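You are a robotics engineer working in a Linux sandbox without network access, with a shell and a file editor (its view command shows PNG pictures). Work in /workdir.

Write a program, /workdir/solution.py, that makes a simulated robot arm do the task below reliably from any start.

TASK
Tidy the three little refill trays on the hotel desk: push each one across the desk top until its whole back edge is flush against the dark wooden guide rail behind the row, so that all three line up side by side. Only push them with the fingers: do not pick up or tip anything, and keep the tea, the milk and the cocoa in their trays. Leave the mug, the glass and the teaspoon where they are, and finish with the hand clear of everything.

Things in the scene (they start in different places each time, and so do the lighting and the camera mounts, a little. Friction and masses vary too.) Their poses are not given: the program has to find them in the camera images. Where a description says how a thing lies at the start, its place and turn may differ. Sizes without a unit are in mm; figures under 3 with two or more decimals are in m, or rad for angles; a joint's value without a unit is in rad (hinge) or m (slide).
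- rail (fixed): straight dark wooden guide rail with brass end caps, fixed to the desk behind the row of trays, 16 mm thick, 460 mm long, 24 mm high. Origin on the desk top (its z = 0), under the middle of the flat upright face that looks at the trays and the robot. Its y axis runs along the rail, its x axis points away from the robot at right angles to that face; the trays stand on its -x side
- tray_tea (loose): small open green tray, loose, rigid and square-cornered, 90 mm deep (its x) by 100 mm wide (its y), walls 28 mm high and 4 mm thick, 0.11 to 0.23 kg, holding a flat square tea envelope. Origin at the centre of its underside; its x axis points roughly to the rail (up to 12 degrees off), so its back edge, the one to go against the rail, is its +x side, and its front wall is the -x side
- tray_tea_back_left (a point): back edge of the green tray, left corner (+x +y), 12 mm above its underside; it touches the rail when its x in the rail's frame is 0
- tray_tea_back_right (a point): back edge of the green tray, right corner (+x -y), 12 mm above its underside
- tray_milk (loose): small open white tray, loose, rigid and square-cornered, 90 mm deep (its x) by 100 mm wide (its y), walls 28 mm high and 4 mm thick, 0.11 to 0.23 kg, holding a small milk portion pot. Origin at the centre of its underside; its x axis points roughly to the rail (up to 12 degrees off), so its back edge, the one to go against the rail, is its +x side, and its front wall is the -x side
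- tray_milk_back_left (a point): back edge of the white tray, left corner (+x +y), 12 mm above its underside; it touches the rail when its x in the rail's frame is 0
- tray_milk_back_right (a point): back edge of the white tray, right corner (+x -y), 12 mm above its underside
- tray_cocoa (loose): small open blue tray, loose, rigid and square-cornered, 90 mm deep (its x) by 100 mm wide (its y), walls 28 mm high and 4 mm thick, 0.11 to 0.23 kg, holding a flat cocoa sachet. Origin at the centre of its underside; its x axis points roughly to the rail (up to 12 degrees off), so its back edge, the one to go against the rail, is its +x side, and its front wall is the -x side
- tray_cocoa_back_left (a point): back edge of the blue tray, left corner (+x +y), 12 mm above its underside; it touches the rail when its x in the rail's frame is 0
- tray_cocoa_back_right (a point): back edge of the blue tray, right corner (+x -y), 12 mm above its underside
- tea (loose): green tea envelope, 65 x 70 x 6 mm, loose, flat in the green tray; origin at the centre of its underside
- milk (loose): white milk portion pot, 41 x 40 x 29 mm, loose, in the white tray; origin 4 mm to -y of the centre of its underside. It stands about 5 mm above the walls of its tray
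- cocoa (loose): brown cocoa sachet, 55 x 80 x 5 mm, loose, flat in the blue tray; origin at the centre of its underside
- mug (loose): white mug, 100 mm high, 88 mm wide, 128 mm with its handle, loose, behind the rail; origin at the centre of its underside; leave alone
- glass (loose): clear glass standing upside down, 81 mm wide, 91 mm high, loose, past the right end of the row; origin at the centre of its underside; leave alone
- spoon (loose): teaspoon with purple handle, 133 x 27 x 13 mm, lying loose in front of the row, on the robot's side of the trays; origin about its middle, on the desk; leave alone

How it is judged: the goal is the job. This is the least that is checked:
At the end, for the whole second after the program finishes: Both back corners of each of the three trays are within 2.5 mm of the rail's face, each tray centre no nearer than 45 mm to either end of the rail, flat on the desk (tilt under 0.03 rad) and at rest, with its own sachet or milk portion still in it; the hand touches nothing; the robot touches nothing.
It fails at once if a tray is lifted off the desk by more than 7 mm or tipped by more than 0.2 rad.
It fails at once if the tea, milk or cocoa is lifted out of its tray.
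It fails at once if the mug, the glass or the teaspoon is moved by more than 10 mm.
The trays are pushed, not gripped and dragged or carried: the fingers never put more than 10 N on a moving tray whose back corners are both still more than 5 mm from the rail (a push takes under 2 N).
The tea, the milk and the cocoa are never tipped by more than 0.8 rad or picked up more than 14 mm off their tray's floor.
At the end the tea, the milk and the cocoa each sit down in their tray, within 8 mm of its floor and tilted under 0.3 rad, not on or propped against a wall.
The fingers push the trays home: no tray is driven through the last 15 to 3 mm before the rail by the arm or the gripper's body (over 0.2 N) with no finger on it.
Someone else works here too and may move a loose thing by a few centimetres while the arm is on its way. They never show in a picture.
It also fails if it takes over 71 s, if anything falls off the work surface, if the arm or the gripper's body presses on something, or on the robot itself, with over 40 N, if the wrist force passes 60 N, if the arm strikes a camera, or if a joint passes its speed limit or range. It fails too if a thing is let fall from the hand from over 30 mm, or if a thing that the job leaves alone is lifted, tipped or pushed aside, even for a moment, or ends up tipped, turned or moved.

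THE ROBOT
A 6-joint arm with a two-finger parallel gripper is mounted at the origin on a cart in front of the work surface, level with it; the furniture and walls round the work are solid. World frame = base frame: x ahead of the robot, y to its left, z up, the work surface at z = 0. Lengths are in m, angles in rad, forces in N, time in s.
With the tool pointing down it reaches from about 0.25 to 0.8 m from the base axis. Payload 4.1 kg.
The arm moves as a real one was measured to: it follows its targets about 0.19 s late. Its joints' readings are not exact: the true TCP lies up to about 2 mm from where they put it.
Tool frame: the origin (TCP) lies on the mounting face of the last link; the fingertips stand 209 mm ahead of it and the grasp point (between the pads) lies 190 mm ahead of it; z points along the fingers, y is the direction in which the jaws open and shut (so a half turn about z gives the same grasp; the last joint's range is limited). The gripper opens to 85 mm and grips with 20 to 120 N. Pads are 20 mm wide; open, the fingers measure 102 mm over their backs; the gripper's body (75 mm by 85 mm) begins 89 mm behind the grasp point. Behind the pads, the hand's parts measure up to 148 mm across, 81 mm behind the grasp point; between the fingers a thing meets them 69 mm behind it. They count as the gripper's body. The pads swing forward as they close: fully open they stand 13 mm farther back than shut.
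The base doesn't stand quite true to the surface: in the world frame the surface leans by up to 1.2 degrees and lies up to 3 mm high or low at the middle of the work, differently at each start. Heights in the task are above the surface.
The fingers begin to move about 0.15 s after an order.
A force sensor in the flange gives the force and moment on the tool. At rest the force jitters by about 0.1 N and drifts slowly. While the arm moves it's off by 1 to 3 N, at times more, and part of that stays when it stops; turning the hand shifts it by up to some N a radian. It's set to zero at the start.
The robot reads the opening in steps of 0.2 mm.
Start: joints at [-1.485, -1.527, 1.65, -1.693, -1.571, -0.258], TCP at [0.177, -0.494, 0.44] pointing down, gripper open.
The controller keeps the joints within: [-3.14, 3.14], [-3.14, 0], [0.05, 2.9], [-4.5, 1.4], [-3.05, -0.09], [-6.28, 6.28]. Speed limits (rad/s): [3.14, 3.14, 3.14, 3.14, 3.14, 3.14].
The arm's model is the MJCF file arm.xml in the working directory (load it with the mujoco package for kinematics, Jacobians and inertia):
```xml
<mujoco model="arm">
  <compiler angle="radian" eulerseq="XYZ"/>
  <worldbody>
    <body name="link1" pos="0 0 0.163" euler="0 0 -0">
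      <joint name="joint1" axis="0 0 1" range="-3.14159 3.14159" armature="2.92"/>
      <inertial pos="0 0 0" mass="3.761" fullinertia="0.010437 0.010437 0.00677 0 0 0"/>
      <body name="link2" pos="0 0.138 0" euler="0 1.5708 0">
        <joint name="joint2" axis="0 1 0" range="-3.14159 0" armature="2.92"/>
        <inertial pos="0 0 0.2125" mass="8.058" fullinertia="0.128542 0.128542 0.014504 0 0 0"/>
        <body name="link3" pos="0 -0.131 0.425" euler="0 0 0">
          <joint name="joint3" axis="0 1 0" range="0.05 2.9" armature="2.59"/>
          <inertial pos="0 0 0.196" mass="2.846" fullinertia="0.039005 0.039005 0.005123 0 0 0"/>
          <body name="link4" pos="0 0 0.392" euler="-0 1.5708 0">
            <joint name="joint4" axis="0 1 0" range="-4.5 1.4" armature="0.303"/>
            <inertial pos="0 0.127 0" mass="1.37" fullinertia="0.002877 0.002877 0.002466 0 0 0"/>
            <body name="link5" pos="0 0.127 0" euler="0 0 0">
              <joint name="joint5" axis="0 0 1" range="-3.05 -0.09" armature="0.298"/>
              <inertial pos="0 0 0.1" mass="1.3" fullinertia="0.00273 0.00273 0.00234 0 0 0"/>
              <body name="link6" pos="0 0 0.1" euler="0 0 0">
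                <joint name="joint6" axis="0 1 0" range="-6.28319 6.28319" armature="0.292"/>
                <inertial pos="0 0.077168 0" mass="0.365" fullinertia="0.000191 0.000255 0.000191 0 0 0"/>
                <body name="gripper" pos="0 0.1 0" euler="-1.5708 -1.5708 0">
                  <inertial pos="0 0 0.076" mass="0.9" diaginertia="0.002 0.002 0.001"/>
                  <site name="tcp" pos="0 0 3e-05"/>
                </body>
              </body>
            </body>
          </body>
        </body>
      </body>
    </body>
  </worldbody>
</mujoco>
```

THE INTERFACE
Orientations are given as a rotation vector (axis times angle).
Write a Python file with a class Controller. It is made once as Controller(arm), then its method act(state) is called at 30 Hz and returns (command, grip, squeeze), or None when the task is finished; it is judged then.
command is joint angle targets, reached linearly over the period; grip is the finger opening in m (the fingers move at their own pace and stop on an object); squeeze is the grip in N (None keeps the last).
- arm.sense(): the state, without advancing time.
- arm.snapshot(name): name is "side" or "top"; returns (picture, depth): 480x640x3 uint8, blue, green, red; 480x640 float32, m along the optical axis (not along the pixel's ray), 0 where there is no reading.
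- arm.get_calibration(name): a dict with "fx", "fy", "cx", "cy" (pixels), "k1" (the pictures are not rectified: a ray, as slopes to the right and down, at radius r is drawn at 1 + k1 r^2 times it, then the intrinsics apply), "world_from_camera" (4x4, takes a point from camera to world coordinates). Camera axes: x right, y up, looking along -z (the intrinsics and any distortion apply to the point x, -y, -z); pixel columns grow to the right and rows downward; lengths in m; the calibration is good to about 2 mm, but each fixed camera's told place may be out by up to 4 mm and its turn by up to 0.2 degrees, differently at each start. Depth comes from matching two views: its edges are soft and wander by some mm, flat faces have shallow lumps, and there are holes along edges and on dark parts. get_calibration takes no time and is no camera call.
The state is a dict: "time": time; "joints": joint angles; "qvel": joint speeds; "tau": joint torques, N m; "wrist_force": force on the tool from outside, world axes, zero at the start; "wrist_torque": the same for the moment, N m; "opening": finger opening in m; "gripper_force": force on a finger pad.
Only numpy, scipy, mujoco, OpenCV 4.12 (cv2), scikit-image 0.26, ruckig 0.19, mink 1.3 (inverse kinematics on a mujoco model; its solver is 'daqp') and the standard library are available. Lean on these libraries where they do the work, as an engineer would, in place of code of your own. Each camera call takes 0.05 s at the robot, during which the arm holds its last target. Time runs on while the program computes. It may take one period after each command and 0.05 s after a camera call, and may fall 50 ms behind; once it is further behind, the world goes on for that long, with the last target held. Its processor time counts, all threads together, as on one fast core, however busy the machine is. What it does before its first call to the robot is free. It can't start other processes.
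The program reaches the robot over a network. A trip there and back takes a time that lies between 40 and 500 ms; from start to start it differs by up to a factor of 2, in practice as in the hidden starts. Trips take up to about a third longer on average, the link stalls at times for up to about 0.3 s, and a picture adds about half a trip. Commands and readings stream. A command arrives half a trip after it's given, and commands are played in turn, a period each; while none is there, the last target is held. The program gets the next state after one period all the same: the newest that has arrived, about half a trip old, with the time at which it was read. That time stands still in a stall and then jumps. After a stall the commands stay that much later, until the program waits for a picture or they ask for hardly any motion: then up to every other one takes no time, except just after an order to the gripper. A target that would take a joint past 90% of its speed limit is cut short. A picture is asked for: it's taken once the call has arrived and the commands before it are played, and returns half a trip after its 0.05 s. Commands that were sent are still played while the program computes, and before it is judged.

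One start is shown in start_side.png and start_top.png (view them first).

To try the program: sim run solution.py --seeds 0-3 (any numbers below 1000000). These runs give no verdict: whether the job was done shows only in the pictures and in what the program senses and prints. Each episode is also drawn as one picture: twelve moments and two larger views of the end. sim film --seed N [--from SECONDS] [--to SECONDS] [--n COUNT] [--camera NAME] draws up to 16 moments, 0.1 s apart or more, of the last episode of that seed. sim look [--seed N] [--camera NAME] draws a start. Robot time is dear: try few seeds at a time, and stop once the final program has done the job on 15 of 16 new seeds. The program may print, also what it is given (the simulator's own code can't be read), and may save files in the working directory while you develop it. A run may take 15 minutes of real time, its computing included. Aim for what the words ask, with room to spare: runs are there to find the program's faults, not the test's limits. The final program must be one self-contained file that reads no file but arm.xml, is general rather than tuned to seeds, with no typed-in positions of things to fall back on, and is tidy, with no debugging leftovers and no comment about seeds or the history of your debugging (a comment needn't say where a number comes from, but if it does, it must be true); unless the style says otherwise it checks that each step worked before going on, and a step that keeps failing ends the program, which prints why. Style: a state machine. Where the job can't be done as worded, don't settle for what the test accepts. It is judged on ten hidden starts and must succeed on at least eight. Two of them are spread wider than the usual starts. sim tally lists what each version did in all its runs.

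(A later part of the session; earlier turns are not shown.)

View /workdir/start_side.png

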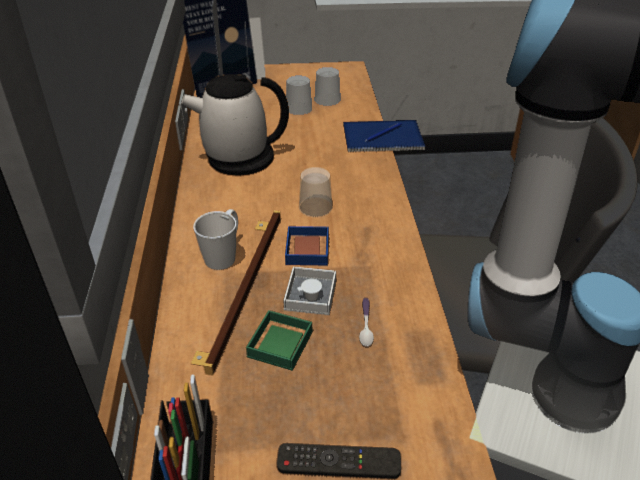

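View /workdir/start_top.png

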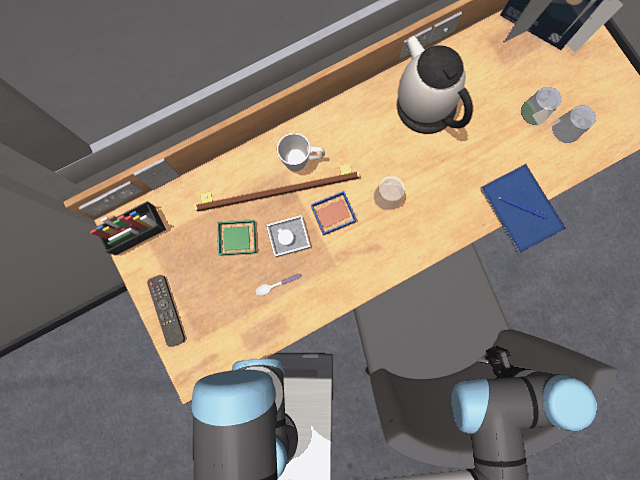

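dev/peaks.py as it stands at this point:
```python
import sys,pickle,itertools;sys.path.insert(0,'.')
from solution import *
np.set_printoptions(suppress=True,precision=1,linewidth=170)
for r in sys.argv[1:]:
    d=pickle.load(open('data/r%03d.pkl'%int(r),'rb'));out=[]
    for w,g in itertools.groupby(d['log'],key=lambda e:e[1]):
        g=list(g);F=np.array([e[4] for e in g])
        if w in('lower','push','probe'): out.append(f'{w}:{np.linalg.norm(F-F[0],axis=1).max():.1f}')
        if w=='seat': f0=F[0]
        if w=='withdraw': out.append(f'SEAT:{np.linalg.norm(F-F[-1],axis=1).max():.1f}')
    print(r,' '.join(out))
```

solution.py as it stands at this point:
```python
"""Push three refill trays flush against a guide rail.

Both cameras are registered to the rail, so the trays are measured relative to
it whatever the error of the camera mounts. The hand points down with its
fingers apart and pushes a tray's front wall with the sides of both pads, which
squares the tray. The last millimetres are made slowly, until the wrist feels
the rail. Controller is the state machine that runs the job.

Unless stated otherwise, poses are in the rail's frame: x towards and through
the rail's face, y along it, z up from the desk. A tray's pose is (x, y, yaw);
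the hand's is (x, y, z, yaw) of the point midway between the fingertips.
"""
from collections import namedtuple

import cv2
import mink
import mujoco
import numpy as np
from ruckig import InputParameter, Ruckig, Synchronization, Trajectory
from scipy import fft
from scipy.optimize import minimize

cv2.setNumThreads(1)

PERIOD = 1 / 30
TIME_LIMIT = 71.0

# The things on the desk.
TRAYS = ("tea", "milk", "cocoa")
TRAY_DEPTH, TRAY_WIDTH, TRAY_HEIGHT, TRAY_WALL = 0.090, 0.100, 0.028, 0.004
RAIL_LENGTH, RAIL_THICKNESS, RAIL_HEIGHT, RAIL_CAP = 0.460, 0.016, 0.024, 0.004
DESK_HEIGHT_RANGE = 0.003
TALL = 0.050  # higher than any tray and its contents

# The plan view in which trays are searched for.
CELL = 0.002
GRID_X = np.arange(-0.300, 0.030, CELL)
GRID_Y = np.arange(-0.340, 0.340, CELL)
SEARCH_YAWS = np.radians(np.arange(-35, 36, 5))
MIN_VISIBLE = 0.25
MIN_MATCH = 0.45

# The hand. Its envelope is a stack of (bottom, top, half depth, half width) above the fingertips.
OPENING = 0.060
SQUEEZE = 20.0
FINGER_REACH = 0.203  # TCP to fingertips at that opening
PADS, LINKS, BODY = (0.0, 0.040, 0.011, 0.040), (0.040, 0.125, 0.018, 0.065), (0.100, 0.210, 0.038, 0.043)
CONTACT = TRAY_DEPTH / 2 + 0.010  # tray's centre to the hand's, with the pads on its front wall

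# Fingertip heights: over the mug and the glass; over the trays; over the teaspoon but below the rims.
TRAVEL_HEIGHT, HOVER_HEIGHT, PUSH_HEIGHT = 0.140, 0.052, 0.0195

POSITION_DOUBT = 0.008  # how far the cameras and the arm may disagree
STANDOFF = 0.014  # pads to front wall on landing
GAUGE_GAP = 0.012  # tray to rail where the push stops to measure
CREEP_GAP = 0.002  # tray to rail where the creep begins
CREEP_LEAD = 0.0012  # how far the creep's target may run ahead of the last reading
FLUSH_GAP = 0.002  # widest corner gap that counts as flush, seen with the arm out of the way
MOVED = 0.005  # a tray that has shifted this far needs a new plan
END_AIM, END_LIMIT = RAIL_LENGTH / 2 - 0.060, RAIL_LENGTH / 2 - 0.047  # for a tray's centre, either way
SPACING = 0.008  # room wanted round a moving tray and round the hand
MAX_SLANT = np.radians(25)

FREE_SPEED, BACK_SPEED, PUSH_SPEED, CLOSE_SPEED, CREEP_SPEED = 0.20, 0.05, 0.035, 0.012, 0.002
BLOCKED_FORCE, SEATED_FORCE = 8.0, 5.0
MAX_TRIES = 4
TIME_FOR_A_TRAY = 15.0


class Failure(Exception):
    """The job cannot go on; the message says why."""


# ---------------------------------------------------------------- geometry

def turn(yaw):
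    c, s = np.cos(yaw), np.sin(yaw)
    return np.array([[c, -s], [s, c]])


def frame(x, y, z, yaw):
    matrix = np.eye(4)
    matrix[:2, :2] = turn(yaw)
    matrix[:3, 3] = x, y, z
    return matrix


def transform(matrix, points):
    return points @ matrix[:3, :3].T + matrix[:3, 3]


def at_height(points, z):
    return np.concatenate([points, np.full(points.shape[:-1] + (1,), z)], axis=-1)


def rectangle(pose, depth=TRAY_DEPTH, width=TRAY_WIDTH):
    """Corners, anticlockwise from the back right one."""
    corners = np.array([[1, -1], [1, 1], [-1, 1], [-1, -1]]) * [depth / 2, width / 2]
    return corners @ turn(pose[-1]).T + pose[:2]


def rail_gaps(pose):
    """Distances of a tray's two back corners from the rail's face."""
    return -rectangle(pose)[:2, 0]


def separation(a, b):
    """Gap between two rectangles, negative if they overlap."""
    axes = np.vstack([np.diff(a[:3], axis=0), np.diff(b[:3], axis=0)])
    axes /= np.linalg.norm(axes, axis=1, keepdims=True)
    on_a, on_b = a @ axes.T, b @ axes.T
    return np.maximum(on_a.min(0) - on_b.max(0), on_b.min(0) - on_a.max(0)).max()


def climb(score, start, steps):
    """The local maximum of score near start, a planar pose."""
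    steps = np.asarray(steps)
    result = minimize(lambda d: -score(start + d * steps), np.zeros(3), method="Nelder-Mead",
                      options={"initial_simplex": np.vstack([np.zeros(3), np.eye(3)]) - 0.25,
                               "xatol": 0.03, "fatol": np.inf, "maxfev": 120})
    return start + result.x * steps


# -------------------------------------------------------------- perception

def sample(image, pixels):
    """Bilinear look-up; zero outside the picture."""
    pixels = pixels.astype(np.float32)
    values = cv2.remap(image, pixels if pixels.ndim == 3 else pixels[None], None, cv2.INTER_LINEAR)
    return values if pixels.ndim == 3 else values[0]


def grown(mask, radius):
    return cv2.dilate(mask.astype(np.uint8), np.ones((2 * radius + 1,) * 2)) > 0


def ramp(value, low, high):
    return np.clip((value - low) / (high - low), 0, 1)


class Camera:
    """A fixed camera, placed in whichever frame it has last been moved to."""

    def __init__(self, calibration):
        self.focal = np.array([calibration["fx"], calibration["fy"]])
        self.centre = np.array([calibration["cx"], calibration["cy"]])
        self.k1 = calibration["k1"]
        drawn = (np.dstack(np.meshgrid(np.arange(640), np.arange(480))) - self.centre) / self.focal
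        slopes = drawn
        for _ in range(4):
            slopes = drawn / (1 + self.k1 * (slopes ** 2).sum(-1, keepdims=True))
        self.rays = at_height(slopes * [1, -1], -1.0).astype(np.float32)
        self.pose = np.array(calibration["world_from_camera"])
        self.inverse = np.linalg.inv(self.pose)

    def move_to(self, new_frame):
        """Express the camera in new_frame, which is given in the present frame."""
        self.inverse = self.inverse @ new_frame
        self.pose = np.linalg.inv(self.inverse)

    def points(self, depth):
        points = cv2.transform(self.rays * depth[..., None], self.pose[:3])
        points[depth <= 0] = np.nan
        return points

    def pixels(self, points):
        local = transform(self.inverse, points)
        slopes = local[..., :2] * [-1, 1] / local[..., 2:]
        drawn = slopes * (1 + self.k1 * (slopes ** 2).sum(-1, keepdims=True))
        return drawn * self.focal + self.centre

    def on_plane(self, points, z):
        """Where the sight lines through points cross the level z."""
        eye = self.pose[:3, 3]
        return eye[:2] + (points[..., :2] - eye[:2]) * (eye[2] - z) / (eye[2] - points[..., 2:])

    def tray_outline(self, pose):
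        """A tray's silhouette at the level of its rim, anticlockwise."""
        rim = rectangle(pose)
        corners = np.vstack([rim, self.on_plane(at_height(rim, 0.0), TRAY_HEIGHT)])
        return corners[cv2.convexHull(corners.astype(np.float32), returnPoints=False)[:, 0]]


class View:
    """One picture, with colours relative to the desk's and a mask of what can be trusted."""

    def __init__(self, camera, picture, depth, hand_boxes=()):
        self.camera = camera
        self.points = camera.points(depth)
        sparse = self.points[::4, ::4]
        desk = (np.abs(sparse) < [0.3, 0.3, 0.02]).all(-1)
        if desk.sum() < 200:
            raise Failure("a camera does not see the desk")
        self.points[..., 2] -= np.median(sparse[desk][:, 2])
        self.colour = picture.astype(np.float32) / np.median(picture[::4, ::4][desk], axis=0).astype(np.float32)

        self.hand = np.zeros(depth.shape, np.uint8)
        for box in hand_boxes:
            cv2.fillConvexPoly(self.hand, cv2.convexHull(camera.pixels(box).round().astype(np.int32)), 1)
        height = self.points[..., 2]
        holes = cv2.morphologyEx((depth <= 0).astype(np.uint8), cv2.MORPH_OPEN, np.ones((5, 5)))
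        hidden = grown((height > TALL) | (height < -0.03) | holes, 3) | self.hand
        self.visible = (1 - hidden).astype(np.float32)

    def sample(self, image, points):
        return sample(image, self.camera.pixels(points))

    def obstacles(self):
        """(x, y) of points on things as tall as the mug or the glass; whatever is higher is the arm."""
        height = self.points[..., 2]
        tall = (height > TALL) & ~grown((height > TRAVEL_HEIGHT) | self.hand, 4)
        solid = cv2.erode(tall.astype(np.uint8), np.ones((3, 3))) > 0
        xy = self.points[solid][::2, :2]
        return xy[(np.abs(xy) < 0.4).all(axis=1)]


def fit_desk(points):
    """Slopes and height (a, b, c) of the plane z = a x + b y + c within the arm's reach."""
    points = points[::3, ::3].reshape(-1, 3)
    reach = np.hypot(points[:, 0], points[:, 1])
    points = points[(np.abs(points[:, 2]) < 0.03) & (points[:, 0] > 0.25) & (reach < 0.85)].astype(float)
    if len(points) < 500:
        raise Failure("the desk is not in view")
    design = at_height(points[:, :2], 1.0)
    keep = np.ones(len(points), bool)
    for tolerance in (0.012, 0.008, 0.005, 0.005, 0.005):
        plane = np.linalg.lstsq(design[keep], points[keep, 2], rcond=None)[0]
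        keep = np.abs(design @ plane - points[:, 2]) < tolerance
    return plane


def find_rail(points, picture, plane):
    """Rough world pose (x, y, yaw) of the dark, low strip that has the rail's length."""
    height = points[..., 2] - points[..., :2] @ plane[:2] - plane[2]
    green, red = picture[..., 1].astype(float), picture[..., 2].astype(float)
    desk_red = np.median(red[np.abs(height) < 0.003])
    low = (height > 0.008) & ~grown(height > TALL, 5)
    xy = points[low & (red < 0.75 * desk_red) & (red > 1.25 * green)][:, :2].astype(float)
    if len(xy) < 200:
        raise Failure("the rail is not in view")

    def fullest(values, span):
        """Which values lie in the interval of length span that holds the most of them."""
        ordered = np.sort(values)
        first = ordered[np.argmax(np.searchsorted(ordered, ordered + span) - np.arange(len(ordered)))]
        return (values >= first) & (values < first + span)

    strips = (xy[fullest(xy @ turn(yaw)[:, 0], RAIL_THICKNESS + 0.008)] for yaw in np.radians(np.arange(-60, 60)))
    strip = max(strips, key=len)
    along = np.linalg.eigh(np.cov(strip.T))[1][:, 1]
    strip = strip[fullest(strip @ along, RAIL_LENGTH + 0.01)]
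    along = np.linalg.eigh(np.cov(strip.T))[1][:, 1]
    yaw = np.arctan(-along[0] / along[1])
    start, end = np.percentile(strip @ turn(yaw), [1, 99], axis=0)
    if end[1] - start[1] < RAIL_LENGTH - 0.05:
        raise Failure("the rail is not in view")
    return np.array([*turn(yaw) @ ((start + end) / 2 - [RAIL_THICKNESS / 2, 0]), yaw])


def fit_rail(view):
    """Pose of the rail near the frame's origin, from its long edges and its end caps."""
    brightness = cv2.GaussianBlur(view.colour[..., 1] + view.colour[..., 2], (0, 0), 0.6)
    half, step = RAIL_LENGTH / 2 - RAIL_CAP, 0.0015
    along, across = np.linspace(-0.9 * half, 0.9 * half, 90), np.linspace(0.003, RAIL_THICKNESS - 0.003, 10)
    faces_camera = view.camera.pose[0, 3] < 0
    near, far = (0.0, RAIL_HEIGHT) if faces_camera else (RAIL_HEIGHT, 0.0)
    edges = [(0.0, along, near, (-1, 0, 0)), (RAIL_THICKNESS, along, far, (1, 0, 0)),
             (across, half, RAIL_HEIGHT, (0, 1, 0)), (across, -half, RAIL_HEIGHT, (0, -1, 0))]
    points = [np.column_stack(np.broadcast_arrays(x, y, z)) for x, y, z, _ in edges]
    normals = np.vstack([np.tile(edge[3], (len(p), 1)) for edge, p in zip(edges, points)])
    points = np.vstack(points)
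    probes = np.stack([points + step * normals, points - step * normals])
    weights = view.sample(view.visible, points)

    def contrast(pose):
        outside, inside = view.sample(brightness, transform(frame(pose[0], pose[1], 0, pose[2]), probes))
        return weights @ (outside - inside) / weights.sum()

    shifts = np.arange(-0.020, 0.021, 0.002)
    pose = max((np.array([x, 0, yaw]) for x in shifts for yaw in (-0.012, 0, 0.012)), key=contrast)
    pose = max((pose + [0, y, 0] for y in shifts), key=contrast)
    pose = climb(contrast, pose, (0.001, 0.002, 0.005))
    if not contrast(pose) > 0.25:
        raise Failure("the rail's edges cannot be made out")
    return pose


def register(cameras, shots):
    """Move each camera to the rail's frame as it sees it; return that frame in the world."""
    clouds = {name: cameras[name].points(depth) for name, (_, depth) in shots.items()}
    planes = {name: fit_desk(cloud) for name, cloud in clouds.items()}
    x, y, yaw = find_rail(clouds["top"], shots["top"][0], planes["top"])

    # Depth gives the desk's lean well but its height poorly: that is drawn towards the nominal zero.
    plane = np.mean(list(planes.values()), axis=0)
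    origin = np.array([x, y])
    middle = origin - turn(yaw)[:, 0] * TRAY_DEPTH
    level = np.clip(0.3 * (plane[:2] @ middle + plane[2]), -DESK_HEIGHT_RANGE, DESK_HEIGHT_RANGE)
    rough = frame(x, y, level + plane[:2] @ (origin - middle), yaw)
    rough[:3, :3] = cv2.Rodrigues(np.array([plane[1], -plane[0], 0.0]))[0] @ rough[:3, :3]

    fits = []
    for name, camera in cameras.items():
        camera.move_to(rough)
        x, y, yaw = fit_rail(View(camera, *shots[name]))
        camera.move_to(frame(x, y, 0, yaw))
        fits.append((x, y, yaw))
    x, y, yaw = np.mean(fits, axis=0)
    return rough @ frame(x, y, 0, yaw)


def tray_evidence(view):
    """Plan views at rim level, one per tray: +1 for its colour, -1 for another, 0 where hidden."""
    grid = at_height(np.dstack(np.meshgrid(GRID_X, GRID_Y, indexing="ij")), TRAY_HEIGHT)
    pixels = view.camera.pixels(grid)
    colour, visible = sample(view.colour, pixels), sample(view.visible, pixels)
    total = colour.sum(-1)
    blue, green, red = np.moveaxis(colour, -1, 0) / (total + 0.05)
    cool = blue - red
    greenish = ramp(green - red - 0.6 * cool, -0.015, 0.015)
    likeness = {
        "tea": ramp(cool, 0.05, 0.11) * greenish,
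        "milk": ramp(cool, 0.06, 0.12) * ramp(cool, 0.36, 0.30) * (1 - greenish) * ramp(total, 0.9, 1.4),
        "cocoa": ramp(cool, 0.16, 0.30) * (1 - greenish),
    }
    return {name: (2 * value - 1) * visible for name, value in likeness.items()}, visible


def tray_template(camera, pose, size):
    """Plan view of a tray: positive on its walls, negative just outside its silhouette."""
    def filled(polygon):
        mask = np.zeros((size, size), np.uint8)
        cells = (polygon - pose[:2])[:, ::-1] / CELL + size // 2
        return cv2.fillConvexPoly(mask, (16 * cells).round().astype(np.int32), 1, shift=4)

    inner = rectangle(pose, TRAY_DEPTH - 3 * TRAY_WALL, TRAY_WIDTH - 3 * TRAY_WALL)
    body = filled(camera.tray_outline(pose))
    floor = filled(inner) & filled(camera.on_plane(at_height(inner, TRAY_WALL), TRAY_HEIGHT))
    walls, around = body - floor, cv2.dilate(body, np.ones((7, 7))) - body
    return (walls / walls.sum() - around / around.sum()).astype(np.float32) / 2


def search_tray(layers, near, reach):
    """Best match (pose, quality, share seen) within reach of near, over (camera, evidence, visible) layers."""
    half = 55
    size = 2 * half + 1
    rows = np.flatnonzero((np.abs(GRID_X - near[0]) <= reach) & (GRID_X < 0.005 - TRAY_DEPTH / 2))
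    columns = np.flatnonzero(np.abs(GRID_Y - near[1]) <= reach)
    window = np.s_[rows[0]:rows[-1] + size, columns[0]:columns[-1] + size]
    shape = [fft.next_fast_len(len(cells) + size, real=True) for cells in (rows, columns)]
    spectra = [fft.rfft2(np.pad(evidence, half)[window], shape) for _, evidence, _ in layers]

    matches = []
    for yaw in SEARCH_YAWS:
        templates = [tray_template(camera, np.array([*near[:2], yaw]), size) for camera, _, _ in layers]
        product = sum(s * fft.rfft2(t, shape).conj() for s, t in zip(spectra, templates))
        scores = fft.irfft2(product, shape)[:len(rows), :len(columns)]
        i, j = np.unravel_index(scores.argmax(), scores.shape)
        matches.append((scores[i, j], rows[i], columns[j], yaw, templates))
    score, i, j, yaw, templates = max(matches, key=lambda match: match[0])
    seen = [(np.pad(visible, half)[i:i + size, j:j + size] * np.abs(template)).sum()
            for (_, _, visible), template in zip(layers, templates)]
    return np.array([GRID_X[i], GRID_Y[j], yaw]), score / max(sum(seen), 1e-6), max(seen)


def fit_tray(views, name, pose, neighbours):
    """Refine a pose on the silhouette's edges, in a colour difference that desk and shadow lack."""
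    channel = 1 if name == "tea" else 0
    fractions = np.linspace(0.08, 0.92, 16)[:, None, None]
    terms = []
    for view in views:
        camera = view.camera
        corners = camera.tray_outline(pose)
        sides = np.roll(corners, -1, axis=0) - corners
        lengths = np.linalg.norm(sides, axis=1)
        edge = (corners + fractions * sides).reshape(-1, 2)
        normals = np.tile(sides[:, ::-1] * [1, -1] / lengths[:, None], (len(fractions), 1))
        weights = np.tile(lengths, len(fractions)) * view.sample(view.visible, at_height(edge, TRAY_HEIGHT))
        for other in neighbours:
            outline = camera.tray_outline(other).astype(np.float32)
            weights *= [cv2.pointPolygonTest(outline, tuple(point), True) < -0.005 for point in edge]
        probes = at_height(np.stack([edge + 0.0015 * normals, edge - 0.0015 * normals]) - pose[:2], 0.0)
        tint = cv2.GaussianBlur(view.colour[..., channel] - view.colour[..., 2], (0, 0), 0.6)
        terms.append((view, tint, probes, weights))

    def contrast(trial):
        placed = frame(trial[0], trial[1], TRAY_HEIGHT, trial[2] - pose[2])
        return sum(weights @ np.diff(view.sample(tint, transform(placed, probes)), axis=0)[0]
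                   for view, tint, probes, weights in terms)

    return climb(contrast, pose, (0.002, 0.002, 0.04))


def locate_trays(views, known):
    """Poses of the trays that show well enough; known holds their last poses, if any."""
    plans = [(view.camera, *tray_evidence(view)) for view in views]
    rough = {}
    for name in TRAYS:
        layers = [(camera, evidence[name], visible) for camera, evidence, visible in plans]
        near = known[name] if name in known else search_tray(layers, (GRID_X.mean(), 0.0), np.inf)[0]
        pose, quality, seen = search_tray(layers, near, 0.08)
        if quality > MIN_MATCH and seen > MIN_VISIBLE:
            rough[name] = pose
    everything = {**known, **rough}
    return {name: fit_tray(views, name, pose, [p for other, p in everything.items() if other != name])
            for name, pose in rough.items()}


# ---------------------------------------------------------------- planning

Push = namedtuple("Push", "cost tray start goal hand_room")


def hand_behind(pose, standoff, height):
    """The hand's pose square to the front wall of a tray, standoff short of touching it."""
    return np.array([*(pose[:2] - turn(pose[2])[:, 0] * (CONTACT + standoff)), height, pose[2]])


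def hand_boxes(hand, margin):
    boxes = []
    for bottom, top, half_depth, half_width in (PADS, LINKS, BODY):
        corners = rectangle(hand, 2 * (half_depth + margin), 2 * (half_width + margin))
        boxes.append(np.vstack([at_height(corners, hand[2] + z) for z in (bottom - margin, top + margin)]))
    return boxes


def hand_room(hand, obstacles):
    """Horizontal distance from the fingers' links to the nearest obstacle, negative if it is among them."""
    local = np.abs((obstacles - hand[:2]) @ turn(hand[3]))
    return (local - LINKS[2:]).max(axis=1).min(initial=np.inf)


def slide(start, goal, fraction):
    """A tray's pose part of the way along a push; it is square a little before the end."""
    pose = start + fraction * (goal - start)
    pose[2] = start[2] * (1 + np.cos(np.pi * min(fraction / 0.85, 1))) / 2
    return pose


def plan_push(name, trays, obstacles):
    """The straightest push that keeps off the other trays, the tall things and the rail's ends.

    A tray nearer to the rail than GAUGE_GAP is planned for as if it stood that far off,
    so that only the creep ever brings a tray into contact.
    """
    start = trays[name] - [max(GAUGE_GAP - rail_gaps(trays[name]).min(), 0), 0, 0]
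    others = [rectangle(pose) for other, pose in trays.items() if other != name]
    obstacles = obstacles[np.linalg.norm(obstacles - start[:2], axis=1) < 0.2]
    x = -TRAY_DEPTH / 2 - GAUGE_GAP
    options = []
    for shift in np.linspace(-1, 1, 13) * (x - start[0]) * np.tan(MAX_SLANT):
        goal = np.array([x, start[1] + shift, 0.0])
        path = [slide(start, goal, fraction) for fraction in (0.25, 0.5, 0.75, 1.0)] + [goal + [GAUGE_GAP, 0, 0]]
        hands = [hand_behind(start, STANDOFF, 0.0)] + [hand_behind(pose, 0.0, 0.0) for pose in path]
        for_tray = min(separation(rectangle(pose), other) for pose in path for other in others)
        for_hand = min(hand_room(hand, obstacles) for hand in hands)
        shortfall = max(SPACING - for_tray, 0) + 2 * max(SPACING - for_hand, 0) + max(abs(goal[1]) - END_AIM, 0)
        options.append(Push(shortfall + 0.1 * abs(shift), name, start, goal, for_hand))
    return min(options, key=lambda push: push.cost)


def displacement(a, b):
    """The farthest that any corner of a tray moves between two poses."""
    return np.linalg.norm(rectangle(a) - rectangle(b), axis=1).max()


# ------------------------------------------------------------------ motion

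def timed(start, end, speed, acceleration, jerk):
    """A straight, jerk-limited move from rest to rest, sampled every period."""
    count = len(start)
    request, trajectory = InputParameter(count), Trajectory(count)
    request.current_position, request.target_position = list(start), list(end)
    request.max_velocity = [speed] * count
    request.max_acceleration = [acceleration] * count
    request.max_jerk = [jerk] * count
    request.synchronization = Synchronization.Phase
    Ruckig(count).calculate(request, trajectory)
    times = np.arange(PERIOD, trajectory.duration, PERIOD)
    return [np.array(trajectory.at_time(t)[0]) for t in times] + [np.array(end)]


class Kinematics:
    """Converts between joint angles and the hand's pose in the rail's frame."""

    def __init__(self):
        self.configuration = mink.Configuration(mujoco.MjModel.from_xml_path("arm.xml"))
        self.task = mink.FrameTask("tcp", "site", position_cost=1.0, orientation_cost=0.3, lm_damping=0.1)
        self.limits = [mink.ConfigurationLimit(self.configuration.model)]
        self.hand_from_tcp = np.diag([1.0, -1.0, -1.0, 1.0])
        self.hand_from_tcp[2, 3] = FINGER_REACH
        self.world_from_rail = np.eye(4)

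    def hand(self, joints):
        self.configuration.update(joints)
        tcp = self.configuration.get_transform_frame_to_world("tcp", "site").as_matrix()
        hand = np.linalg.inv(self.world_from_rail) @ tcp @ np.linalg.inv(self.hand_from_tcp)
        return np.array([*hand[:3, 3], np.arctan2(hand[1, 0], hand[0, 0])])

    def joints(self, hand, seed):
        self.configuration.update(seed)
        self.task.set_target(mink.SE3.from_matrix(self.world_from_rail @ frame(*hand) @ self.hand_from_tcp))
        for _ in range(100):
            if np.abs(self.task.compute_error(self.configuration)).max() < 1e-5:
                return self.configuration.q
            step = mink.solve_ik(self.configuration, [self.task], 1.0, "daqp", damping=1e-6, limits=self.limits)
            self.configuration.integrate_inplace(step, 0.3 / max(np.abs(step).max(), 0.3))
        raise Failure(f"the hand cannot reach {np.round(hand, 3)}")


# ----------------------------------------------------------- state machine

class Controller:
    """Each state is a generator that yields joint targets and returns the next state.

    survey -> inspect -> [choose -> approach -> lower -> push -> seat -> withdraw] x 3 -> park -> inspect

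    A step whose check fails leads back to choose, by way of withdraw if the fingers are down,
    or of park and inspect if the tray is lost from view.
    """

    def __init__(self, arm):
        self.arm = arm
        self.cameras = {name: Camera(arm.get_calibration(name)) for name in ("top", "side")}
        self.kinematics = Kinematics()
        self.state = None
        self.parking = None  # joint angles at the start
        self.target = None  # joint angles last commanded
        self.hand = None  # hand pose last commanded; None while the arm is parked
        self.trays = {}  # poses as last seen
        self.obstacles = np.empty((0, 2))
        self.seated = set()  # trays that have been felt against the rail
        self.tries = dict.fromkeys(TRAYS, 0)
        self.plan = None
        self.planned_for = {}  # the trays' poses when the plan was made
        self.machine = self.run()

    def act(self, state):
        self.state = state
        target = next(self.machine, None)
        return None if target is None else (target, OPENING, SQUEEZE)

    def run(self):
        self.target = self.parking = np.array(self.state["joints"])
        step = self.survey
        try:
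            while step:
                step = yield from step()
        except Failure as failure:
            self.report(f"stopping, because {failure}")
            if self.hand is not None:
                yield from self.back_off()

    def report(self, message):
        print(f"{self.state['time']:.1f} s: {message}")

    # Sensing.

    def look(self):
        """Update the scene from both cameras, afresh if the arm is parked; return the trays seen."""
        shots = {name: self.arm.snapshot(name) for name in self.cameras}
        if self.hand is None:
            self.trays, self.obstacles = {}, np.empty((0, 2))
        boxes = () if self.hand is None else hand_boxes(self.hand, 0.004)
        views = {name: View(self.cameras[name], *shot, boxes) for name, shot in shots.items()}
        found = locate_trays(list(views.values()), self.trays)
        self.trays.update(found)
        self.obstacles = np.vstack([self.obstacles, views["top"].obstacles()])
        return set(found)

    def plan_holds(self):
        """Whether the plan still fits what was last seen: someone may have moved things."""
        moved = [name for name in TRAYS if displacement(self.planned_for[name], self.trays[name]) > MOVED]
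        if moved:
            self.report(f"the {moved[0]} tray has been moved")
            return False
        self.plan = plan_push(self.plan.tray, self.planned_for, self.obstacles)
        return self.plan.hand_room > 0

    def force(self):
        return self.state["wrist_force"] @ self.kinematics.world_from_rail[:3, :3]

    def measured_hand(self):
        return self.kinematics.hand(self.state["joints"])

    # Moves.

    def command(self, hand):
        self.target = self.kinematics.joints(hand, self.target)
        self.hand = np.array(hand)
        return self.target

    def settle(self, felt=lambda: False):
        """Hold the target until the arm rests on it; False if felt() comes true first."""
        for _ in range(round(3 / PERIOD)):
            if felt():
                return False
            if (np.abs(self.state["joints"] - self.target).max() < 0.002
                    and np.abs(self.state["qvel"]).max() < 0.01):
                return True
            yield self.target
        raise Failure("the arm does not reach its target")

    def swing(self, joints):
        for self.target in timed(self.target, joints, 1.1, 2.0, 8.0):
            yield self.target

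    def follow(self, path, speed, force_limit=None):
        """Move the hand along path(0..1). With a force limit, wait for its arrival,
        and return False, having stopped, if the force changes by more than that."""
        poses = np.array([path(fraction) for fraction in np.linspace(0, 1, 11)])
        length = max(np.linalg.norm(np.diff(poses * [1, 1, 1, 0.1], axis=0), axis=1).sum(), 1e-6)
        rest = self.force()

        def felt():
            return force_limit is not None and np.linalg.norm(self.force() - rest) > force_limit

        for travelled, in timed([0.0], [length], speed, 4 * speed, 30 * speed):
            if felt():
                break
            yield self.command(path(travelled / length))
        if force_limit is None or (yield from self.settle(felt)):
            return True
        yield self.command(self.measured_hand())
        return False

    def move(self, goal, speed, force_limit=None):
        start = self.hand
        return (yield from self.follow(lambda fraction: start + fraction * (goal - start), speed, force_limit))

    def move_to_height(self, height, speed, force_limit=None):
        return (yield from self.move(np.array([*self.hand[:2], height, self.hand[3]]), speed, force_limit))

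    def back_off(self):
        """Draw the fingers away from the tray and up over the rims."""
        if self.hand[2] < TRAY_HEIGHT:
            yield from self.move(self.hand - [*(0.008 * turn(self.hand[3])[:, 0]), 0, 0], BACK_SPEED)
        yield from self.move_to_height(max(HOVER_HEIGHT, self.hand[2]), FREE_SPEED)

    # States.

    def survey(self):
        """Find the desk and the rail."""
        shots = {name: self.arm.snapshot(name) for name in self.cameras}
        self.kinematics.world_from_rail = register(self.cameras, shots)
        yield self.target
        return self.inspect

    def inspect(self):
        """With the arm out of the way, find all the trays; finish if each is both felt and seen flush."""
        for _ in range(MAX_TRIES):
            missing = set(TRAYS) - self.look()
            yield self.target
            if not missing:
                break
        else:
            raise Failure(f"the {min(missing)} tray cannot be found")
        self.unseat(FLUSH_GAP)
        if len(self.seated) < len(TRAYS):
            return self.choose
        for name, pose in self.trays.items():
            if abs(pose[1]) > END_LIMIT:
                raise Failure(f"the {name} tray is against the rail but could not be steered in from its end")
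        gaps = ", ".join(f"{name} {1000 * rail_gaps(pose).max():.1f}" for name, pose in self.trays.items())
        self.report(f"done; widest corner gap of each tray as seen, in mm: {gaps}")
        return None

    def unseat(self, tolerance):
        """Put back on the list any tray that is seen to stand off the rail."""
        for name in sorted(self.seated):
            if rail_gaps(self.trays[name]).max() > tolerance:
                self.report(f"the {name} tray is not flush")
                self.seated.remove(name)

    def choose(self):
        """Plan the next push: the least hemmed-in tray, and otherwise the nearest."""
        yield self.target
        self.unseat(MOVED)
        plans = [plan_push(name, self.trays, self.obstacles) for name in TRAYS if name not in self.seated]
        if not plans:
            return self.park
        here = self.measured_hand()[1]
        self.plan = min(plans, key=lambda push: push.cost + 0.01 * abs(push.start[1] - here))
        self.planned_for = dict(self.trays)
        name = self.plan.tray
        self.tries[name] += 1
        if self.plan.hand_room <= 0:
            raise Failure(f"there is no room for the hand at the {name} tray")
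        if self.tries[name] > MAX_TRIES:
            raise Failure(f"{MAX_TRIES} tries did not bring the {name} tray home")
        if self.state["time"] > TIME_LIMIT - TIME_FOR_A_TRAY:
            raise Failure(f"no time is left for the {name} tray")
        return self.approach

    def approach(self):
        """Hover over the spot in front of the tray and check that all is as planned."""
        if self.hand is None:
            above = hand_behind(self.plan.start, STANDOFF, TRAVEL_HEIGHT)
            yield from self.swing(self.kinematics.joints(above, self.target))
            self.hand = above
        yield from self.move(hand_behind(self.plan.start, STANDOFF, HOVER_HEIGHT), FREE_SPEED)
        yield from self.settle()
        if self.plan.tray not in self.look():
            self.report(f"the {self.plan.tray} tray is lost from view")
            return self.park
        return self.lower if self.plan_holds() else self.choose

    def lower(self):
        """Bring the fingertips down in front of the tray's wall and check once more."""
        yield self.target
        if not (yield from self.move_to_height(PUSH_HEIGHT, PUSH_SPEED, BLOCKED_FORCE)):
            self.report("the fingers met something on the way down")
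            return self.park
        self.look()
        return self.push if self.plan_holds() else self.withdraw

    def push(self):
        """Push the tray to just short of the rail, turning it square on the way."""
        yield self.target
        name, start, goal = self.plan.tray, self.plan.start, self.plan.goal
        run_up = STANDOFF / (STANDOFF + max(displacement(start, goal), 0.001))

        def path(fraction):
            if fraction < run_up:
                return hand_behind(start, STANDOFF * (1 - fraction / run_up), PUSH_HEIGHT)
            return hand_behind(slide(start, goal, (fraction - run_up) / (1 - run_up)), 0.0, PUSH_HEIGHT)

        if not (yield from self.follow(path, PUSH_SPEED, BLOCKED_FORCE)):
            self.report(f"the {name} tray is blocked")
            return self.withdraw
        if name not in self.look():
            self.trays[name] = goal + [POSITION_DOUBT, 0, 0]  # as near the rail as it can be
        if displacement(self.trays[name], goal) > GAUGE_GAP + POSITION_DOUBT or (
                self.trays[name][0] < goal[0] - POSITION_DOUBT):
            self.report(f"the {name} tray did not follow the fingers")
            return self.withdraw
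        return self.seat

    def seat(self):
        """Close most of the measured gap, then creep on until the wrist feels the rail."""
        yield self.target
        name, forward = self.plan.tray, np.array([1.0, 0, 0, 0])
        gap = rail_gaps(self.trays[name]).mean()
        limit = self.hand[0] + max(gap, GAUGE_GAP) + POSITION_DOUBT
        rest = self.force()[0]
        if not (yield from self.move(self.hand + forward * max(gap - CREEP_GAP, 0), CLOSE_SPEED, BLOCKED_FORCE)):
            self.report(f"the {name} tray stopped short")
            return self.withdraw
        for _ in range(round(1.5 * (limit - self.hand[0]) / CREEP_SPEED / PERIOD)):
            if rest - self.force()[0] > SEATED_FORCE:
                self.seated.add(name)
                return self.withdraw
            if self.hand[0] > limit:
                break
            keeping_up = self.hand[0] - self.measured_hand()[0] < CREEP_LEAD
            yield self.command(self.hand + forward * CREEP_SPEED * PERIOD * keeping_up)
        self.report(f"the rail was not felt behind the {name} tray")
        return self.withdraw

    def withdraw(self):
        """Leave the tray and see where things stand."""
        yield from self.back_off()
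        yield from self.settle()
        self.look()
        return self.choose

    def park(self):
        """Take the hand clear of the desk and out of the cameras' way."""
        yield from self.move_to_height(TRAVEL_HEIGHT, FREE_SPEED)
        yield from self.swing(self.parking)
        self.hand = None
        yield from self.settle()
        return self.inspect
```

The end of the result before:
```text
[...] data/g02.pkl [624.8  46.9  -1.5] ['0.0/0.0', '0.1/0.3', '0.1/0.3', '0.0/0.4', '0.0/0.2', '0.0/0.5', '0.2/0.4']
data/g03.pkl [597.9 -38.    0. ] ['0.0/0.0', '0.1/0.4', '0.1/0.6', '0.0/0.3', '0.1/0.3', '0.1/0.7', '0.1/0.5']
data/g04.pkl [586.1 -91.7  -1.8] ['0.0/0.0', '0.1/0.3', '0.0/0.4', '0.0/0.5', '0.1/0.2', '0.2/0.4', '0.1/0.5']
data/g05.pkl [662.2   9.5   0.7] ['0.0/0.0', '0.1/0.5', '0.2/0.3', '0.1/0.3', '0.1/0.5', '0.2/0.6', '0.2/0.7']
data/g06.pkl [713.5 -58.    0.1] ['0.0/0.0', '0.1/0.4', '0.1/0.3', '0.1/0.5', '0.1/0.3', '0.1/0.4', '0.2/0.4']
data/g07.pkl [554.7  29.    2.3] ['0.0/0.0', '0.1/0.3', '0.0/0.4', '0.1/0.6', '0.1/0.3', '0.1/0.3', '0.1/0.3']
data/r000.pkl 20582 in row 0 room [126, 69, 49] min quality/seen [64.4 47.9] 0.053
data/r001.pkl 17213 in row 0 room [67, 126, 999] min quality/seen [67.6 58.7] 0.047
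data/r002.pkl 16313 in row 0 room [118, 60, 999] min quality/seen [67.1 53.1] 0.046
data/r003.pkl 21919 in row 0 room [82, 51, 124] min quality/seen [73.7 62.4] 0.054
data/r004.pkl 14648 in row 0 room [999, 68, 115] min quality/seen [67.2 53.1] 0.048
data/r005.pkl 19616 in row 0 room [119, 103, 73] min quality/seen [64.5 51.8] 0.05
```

```bash
cd /workdir; python - <<'E'
s=open('solution.py').read()
def rep(a,b):
    global s
    assert s.count(a)==1,a
    s=s.replace(a,b)
i=s.index("        if name not in self.look():\n            self.trays[name] = goal");j=s.index("    def seat(")
s=s[:i]+'''        self.trays[name] = goal  # where to search for it
        seen = name in self.look()
        ahead, aside = self.trays[name][:2] - goal[:2]
        if ahead < -POSITION_DOUBT or abs(aside) > TRAY_WIDTH / 4:
            self.report(f"the {name} tray did not follow the fingers")
            return self.withdraw
        self.gap = rail_gaps(self.trays[name]).mean() if seen else GAUGE_GAP - POSITION_DOUBT
        return self.seat

'''+s[j:]
rep('''        gap = rail_gaps(self.trays[name]).mean()
        limit = self.hand[0] + max(gap, GAUGE_GAP) + POSITION_DOUBT
''','''        limit = self.hand[0] + max(self.gap, GAUGE_GAP) + POSITION_DOUBT
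''')
rep('''        if not (yield from self.move(self.hand + forward * max(gap - CREEP_GAP, 0), CLOSE_SPEED, BLOCKED_FORCE)):
''','''        near = self.hand + forward * max(self.gap - CREEP_GAP, 0)
        if not (yield from self.move(near, CLOSE_SPEED, BLOCKED_FORCE)):
''')
rep('''        self.machine = self.run()''','''        self.gap = None  # how far the pushed tray still has to go, at least
        self.machine = self.run()''')
open('solution.py','w').write(s)
E
cat > dev/fault_tail.py <<'E'

_Traced=Controller
_pp=plan_push
def plan_push(name,trays,obs):
    p=_pp(name,trays,obs)
    if abs(p.start[1])>.08 and p.start[0]<-.08:
        g=p.goal.copy();g[1]=p.start[1]+np.sign(p.start[1])*min((g[0]-p.start[0])*np.tan(MAX_SLANT),.172-abs(p.start[1]));p=p._replace(goal=g)
    return p
class Controller(_Traced):
    faked=False;short=False
    def choose(s):
        if not s.faked:
            s.faked=True;n=min(s.trays,key=lambda n:s.trays[n][1]);s.trays[n]=s.trays[n]+[-.03,.025,.15]
        return (yield from super().choose())
    def seat(s):
        p=s.plan;print('   planned y',round(p.start[1]*1e3,1),'->',round(p.goal[1]*1e3,1),'travel',round((p.goal[0]-p.start[0])*1e3),'yaw',round(np.degrees(p.start[2])))
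        if not s.short and abs(p.start[1])<.05:
            s.short=True
            yield from s.move(s.hand+[s.gap-.004,0,0,0],CLOSE_SPEED,8)
            s.seated.add(p.tray);return s.withdraw
        return (yield from super().seat())
E
cat solution.py dev/trace_tail.py dev/fault_tail.py > dev/fault.py; sim run dev/fault.py --seeds 6-8; python dev/peaks.py 6 7 8
```

```text
seed 6: stopped at 61.58 s: the program stopped with an error, or used up its computing time (61.58 s, 0.82 s of it while the program computed)
  peaks (forces smoothed over 0.04 s; joint_speed as a share of its limit): {'wrist_N': 13.3, 'joint_speed': 0.35}
  printed:
    Traceback (most recent call last):
      File "/workdir/dev/fault.py", line 806, in act
        _pk.dump(dict(log=s.log,looks=s.looks,W=s.kinematics.world_from_rail,cal={n:s.arm.get_calibration(n) for n in s.cameras},poses={n:c.pose for n,c in s.cameras.items()}),open('data/r%03d.pkl'%k,'wb'))
        ~~~~~~~~^^^^^^^^^^^^^^^^^^^^^^^^^^^^^^^^^^^^^^^^^^^^^^^^^^^^^^^^^^^^^^^^^^^^^^^^^^^^^^^^^^^^^^^^^^^^^^^^^^^^^^^^^^^^^^^^^^^^^^^^^^^^^^^^^^^^^^^^^^^^^^^^^^^^^^^^^^^^^^^^^^^^^^^^^^^^^^^^^^^^^^^^^^^^^^
    OSError: [Errno 27] File too large
      0.4 inspect   tea y-6.1 g58.5,51.2 | milk y-133.3 g81.0,95.7 | cocoa y143.0 g33.9,45.3
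      4.3 approach hand -152.8,135.1 tea y-6.4 g58.8,50.3 | milk y-133.5 g80.3,94.6 | cocoa y143.2 g34.0,45.4
    4.3 s: the milk tray has been moved
      4.9 approach hand -152.9,135.4 tea y-6.4 g58.8,50.3 | milk y-133.5 g80.2,94.7 | cocoa y143.1 g34.0,45.4
      6.9 lower    hand -152.9,135.4 tea y-6.5 g59.2,50.3 | milk y-133.4 g80.1,94.9 | cocoa y143.2 g34.1,45.6
      9.4 push     hand -112.0,156.0 tea y-6.4 g58.6,50.5 | milk y-133.4 g80.3,94.9 | cocoa y154.8 g11.6,11.1
       planned y 143.2 -> 156.0 travel 27 yaw 7
     14.9 withdraw hand -106.2,156.0 tea y-6.2 g58.2,51.1 | milk y-133.4 g80.6,95.7 | cocoa y155.1 g-0.7,-1.5
     17.0 approach hand -168.4,-1.3 tea y-5.5 g59.1,51.6 | milk y-133.5 g80.4,94.1 | cocoa y155.1 g-0.6,-1.7
     19.1 lower    hand -168.4,-1.3 tea y-6.0 g58.9,51.8 | milk y-133.5 g80.3,94.9 | cocoa y155.1 g-0.6,-1.7
     22.0 push     hand -112.0,-6.2 tea y-6.5 g11.5,10.9 | milk y-132.9 g80.9,94.8 | cocoa y155.1 g-0.9,-1.4
       planned y -6.2 -> -6.2 travel 43 yaw -4
     25.0 withdraw hand -112.8,-6.2 tea y-6.3 g4.1,4.0 | milk y-132.9 g81.3,95.8 | cocoa y155.1 g-0.9,-1.5
     27.1 approach hand -201.4,-142.9 tea y-6.4 g3.9,3.6 | milk y-132.9 g81.2,96.1 | cocoa y155.1 g-0.6,-1.7
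     29.1 lower    hand -201.4,-142.9 tea y-6.4 g3.8,3.5 | milk y-133.0 g81.2,96.0 | cocoa y155.1 g-0.6,-1.7
     33.0 push     hand -112.0,-168.4 tea y-6.4 g3.9,3.6 | milk y-167.8 g11.4,10.6 | cocoa y155.1 g-0.7,-1.6
       planned y -132.9 -> -168.4 travel 76 yaw 8
     38.6 withdraw hand -106.4,-168.4 tea y-6.4 g3.9,3.7 | milk y-167.5 g-0.9,-1.4 | cocoa y155.1 g-0.9,-1.4
     42.0 inspect   tea y-6.4 g4.0,3.6 | milk y-167.9 g-1.7,-1.5 | cocoa y155.1 g-0.6,-1.8
    42.4 s: the tea tray is not flush
     45.7 approach hand -126.2,-6.1 tea y-6.2 g4.1,3.9 | milk y-168.5 g-1.2,-1.9 | cocoa y155.1 g-0.9,-1.6
     47.6 lower    hand -126.2,-6.1 tea y-6.3 g3.9,4.0 | milk y-168.5 g-1.2,-1.9 | cocoa y155.1 g-0.8,-1.6
     49.1 push     hand -112.0,-6.4 tea y-6.4 g4.0,4.0 | milk y-168.6 g-1.5,-1.8 | cocoa y155.0 g-1.1,-1.6
       planned y -6.4 -> -6.4 travel 0 yaw 0
     57.5 withdraw hand -106.4,-6.4 tea y-6.3 g-0.7,-1.3 | milk y-168.5 g-1.4,-1.7 | cocoa y155.0 g-1.0,-1.5
     61.0 inspect   tea y-6.5 g-0.9,-1.6 | milk y-167.9 g-1.4,-1.5 | cocoa y155.1 g-0.6,-1.7
    61.5 s: done; widest corner gap of each tray as seen, in mm: tea -0.9, milk -1.4, cocoa -0.6
seed 7: stopped at 60.29 s: the program stopped with an error, or used up its computing time (60.29 s, 0.78 s of it while the program computed)
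  peaks (forces smoothed over 0.04 s; joint_speed as a share of its limit): {'wrist_N': 12.45, 'joint_speed': 0.35}
  printed:
    Traceback (most recent call last):
      File "/workdir/dev/fault.py", line 806, in act
        _pk.dump(dict(log=s.log,looks=s.looks,W=s.kinematics.world_from_rail,cal={n:s.arm.get_calibration(n) for n in s.cameras},poses={n:c.pose for n,c in s.cameras.items()}),open('data/r%03d.pkl'%k,'wb'))
        ~~~~~~~~^^^^^^^^^^^^^^^^^^^^^^^^^^^^^^^^^^^^^^^^^^^^^^^^^^^^^^^^^^^^^^^^^^^^^^^^^^^^^^^^^^^^^^^^^^^^^^^^^^^^^^^^^^^^^^^^^^^^^^^^^^^^^^^^^^^^^^^^^^^^^^^^^^^^^^^^^^^^^^^^^^^^^^^^^^^^^^^^^^^^^^^^^^^^^^
    OSError: [Errno 27] File too large
      0.5 inspect   tea y-141.2 g71.1,83.4 | milk y-0.6 g54.3,45.2 | cocoa y146.8 g73.8,75.8
      3.9 approach hand -218.4,-134.8 tea y-141.2 g71.2,84.2 | milk y-0.6 g54.4,45.3 | cocoa y146.7 g73.7,75.9
    3.9 s: the tea tray has been moved
      5.4 approach hand -190.7,-150.2 tea y-141.3 g71.4,84.2 | milk y-0.6 g54.4,45.3 | cocoa y146.7 g73.7,75.9
      7.4 lower    hand -190.7,-150.2 tea y-141.3 g71.4,84.3 | milk y-0.6 g54.4,45.2 | cocoa y146.7 g73.7,75.9
     10.8 push     hand -112.0,-171.7 tea y-170.6 g11.1,10.3 | milk y-0.7 g54.4,45.4 | cocoa y146.7 g73.7,75.9
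       planned y -141.2 -> -171.7 travel 65 yaw 7
     15.8 withdraw hand -108.1,-171.7 tea y-170.9 g-0.5,-0.3 | milk y-0.7 g54.4,45.4 | cocoa y146.7 g73.8,75.8
     17.9 approach hand -163.4,5.5 tea y-170.8 g-0.6,-0.5 | milk y-0.9 g54.5,45.4 | cocoa y146.6 g73.8,75.9
     19.9 lower    hand -163.4,5.5 tea y-170.8 g-0.5,-0.8 | milk y-1.0 g54.5,45.4 | cocoa y146.6 g73.8,75.8
     22.4 push     hand -112.0,-0.7 tea y-171.0 g-0.6,-1.0 | milk y-0.5 g11.3,10.8 | cocoa y146.5 g73.9,75.8
       planned y -0.7 -> -0.7 travel 38 yaw -5
     25.4 withdraw hand -112.9,-0.7 tea y-171.0 g-0.6,-1.0 | milk y-0.4 g3.8,3.8 | cocoa y146.6 g73.7,75.8
     27.4 approach hand -188.7,145.2 tea y-170.8 g-0.6,-0.5 | milk y-0.8 g3.8,3.4 | cocoa y146.7 g74.1,76.0
     29.4 lower    hand -188.7,145.2 tea y-170.9 g-0.5,-0.5 | milk y-0.6 g3.8,3.2 | cocoa y146.6 g74.2,76.0
     32.8 push     hand -112.0,172.0 tea y-171.0 g-0.8,-0.9 | milk y-0.7 g3.5,2.5 | cocoa y171.6 g12.2,11.5
       planned y 146.6 -> 172.0 travel 63 yaw 1
     37.5 withdraw hand -107.2,172.0 tea y-170.9 g-0.7,-0.8 | milk y-0.6 g3.6,2.8 | cocoa y171.5 g0.1,-0.5
     41.3 inspect   tea y-170.9 g-0.7,-0.5 | milk y-0.4 g3.6,3.7 | cocoa y171.7 g-0.7,-0.5
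    41.7 s: the milk tray is not flush
     45.1 approach hand -126.0,-0.4 tea y-171.0 g-0.6,-0.5 | milk y-0.4 g3.8,3.8 | cocoa y171.7 g-0.6,-0.6
     47.0 lower    hand -126.0,-0.4 tea y-171.0 g-0.6,-0.5 | milk y-0.3 g3.9,3.8 | cocoa y171.7 g-0.4,-0.7
     48.4 push     hand -112.0,-0.4 tea y-171.0 g-0.6,-1.0 | milk y-0.3 g4.0,3.7 | cocoa y171.8 g-0.7,-0.5
       planned y -0.4 -> -0.4 travel 0 yaw 0
     56.2 withdraw hand -107.8,-0.4 tea y-171.0 g-0.6,-1.0 | milk y-0.3 g-0.4,-0.3 | cocoa y171.8 g-0.6,-0.5
     59.8 inspect   tea y-170.9 g-0.6,-0.6 | milk y-0.5 g-0.8,-0.5 | cocoa y171.7 g-0.5,-0.8
    60.2 s: done; widest corner gap of each tray as seen, in mm: tea -0.6, milk -0.5, cocoa -0.5
seed 8: stopped at 60.52 s: the program stopped with an error, or used up its computing time (60.52 s, 1.07 s of it while the program computed)
  peaks (forces smoothed over 0.04 s; joint_speed as a share of its limit): {'wrist_N': 11.55, 'joint_speed': 0.35}
  printed:
    Traceback (most recent call last):
      File "/workdir/dev/fault.py", line 806, in act
        _pk.dump(dict(log=s.log,looks=s.looks,W=s.kinematics.world_from_rail,cal={n:s.arm.get_calibration(n) for n in s.cameras},poses={n:c.pose for n,c in s.cameras.items()}),open('data/r%03d.pkl'%k,'wb'))
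        ~~~~~~~~^^^^^^^^^^^^^^^^^^^^^^^^^^^^^^^^^^^^^^^^^^^^^^^^^^^^^^^^^^^^^^^^^^^^^^^^^^^^^^^^^^^^^^^^^^^^^^^^^^^^^^^^^^^^^^^^^^^^^^^^^^^^^^^^^^^^^^^^^^^^^^^^^^^^^^^^^^^^^^^^^^^^^^^^^^^^^^^^^^^^^^^^^^^^^^
    OSError: [Errno 27] File too large
      0.5 inspect   tea y-0.7 g86.9,81.9 | milk y-146.0 g85.2,76.1 | cocoa y138.3 g48.1,44.6
      3.9 approach hand -224.4,-125.1 tea y-0.8 g86.9,82.0 | milk y-146.2 g85.5,76.4 | cocoa y138.4 g48.0,44.8
    3.9 s: the milk tray has been moved
      5.2 approach hand -194.5,-139.9 tea y-0.8 g87.1,81.9 | milk y-146.1 g85.8,76.3 | cocoa y138.4 g48.0,44.8
      7.2 lower    hand -194.5,-139.9 tea y-0.7 g87.1,81.7 | milk y-146.3 g85.9,76.4 | cocoa y138.4 g48.0,44.8
     10.7 push     hand -112.0,-172.0 tea y-0.6 g87.2,81.8 | milk y-171.6 g14.7,14.1 | cocoa y138.4 g48.0,44.8
       planned y -146.2 -> -172.0 travel 69 yaw -5
     15.6 withdraw hand -104.8,-172.0 tea y-0.7 g87.1,81.7 | milk y-171.6 g0.3,-0.2 | cocoa y138.2 g48.0,44.5
     17.8 approach hand -198.2,3.0 tea y-0.4 g88.3,82.4 | milk y-171.4 g-0.2,-0.4 | cocoa y138.2 g48.0,44.5
     19.6 lower    hand -198.2,3.0 tea y-0.4 g88.2,82.7 | milk y-171.5 g-0.3,-0.5 | cocoa y138.3 g47.9,44.5
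     23.2 push     hand -112.0,-0.7 tea y-1.4 g15.3,14.4 | milk y-171.6 g-0.0,-0.3 | cocoa y138.2 g48.2,45.1
       planned y -0.7 -> -0.7 travel 72 yaw -3
     26.3 withdraw hand -109.1,-0.7 tea y-1.1 g3.6,3.3 | milk y-171.5 g-0.1,-0.3 | cocoa y138.1 g48.0,45.4
     28.1 approach hand -160.7,139.9 tea y-1.2 g2.9,2.8 | milk y-171.5 g0.0,-0.3 | cocoa y138.8 g48.6,45.0
     30.0 lower    hand -160.7,139.9 tea y-1.2 g2.9,2.8 | milk y-171.5 g-0.0,-0.4 | cocoa y138.2 g48.3,45.6
     32.4 push     hand -112.0,154.2 tea y-1.2 g2.9,2.9 | milk y-171.6 g-0.4,-0.7 | cocoa y153.0 g15.0,14.5
       planned y 138.1 -> 154.2 travel 35 yaw -2
     37.0 withdraw hand -104.9,154.2 tea y-1.3 g3.0,2.7 | milk y-171.7 g-0.2,-0.7 | cocoa y153.2 g0.6,0.4
     40.7 inspect   tea y-1.2 g3.0,2.8 | milk y-171.4 g-0.3,-0.4 | cocoa y152.9 g-0.1,0.0
    41.1 s: the tea tray is not flush
     44.2 approach hand -126.1,-1.1 tea y-0.9 g3.6,3.2 | milk y-171.5 g-0.1,-0.4 | cocoa y152.9 g0.0,0.1
     46.0 lower    hand -126.1,-1.1 tea y-1.2 g3.4,3.4 | milk y-171.6 g-0.1,-0.3 | cocoa y152.9 g-0.1,0.0
     47.3 push     hand -112.0,-1.2 tea y-1.1 g3.7,3.2 | milk y-171.5 g-0.1,-0.3 | cocoa y152.9 g-0.1,-0.0
       planned y -1.2 -> -1.2 travel 0 yaw 0
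     56.6 withdraw hand -105.1,-1.2 tea y-1.1 g0.4,0.3 | milk y-171.6 g-0.1,-0.3 | cocoa y152.8 g-0.1,0.0
     60.0 inspect   tea y-1.0 g0.0,-0.3 | milk y-171.4 g-0.3,-0.4 | cocoa y152.9 g-0.1,0.0
    60.5 s: done; widest corner gap of each tray as seen, in mm: tea 0.0, milk -0.3, cocoa 0.0
seed 6 drawn, picture: /workdir/pics/film_17_6.png
seed 7 drawn, picture: /workdir/pics/film_17_7.png
seed 8 drawn, picture: /workdir/pics/film_17_8.png
3 run
Traceback (most recent call last):
  File "/workdir/dev/peaks.py", line 5, in <module>
    d=pickle.load(open('data/r%03d.pkl'%int(r),'rb'));out=[]
_pickle.UnpicklingError: pickle data was truncated
```

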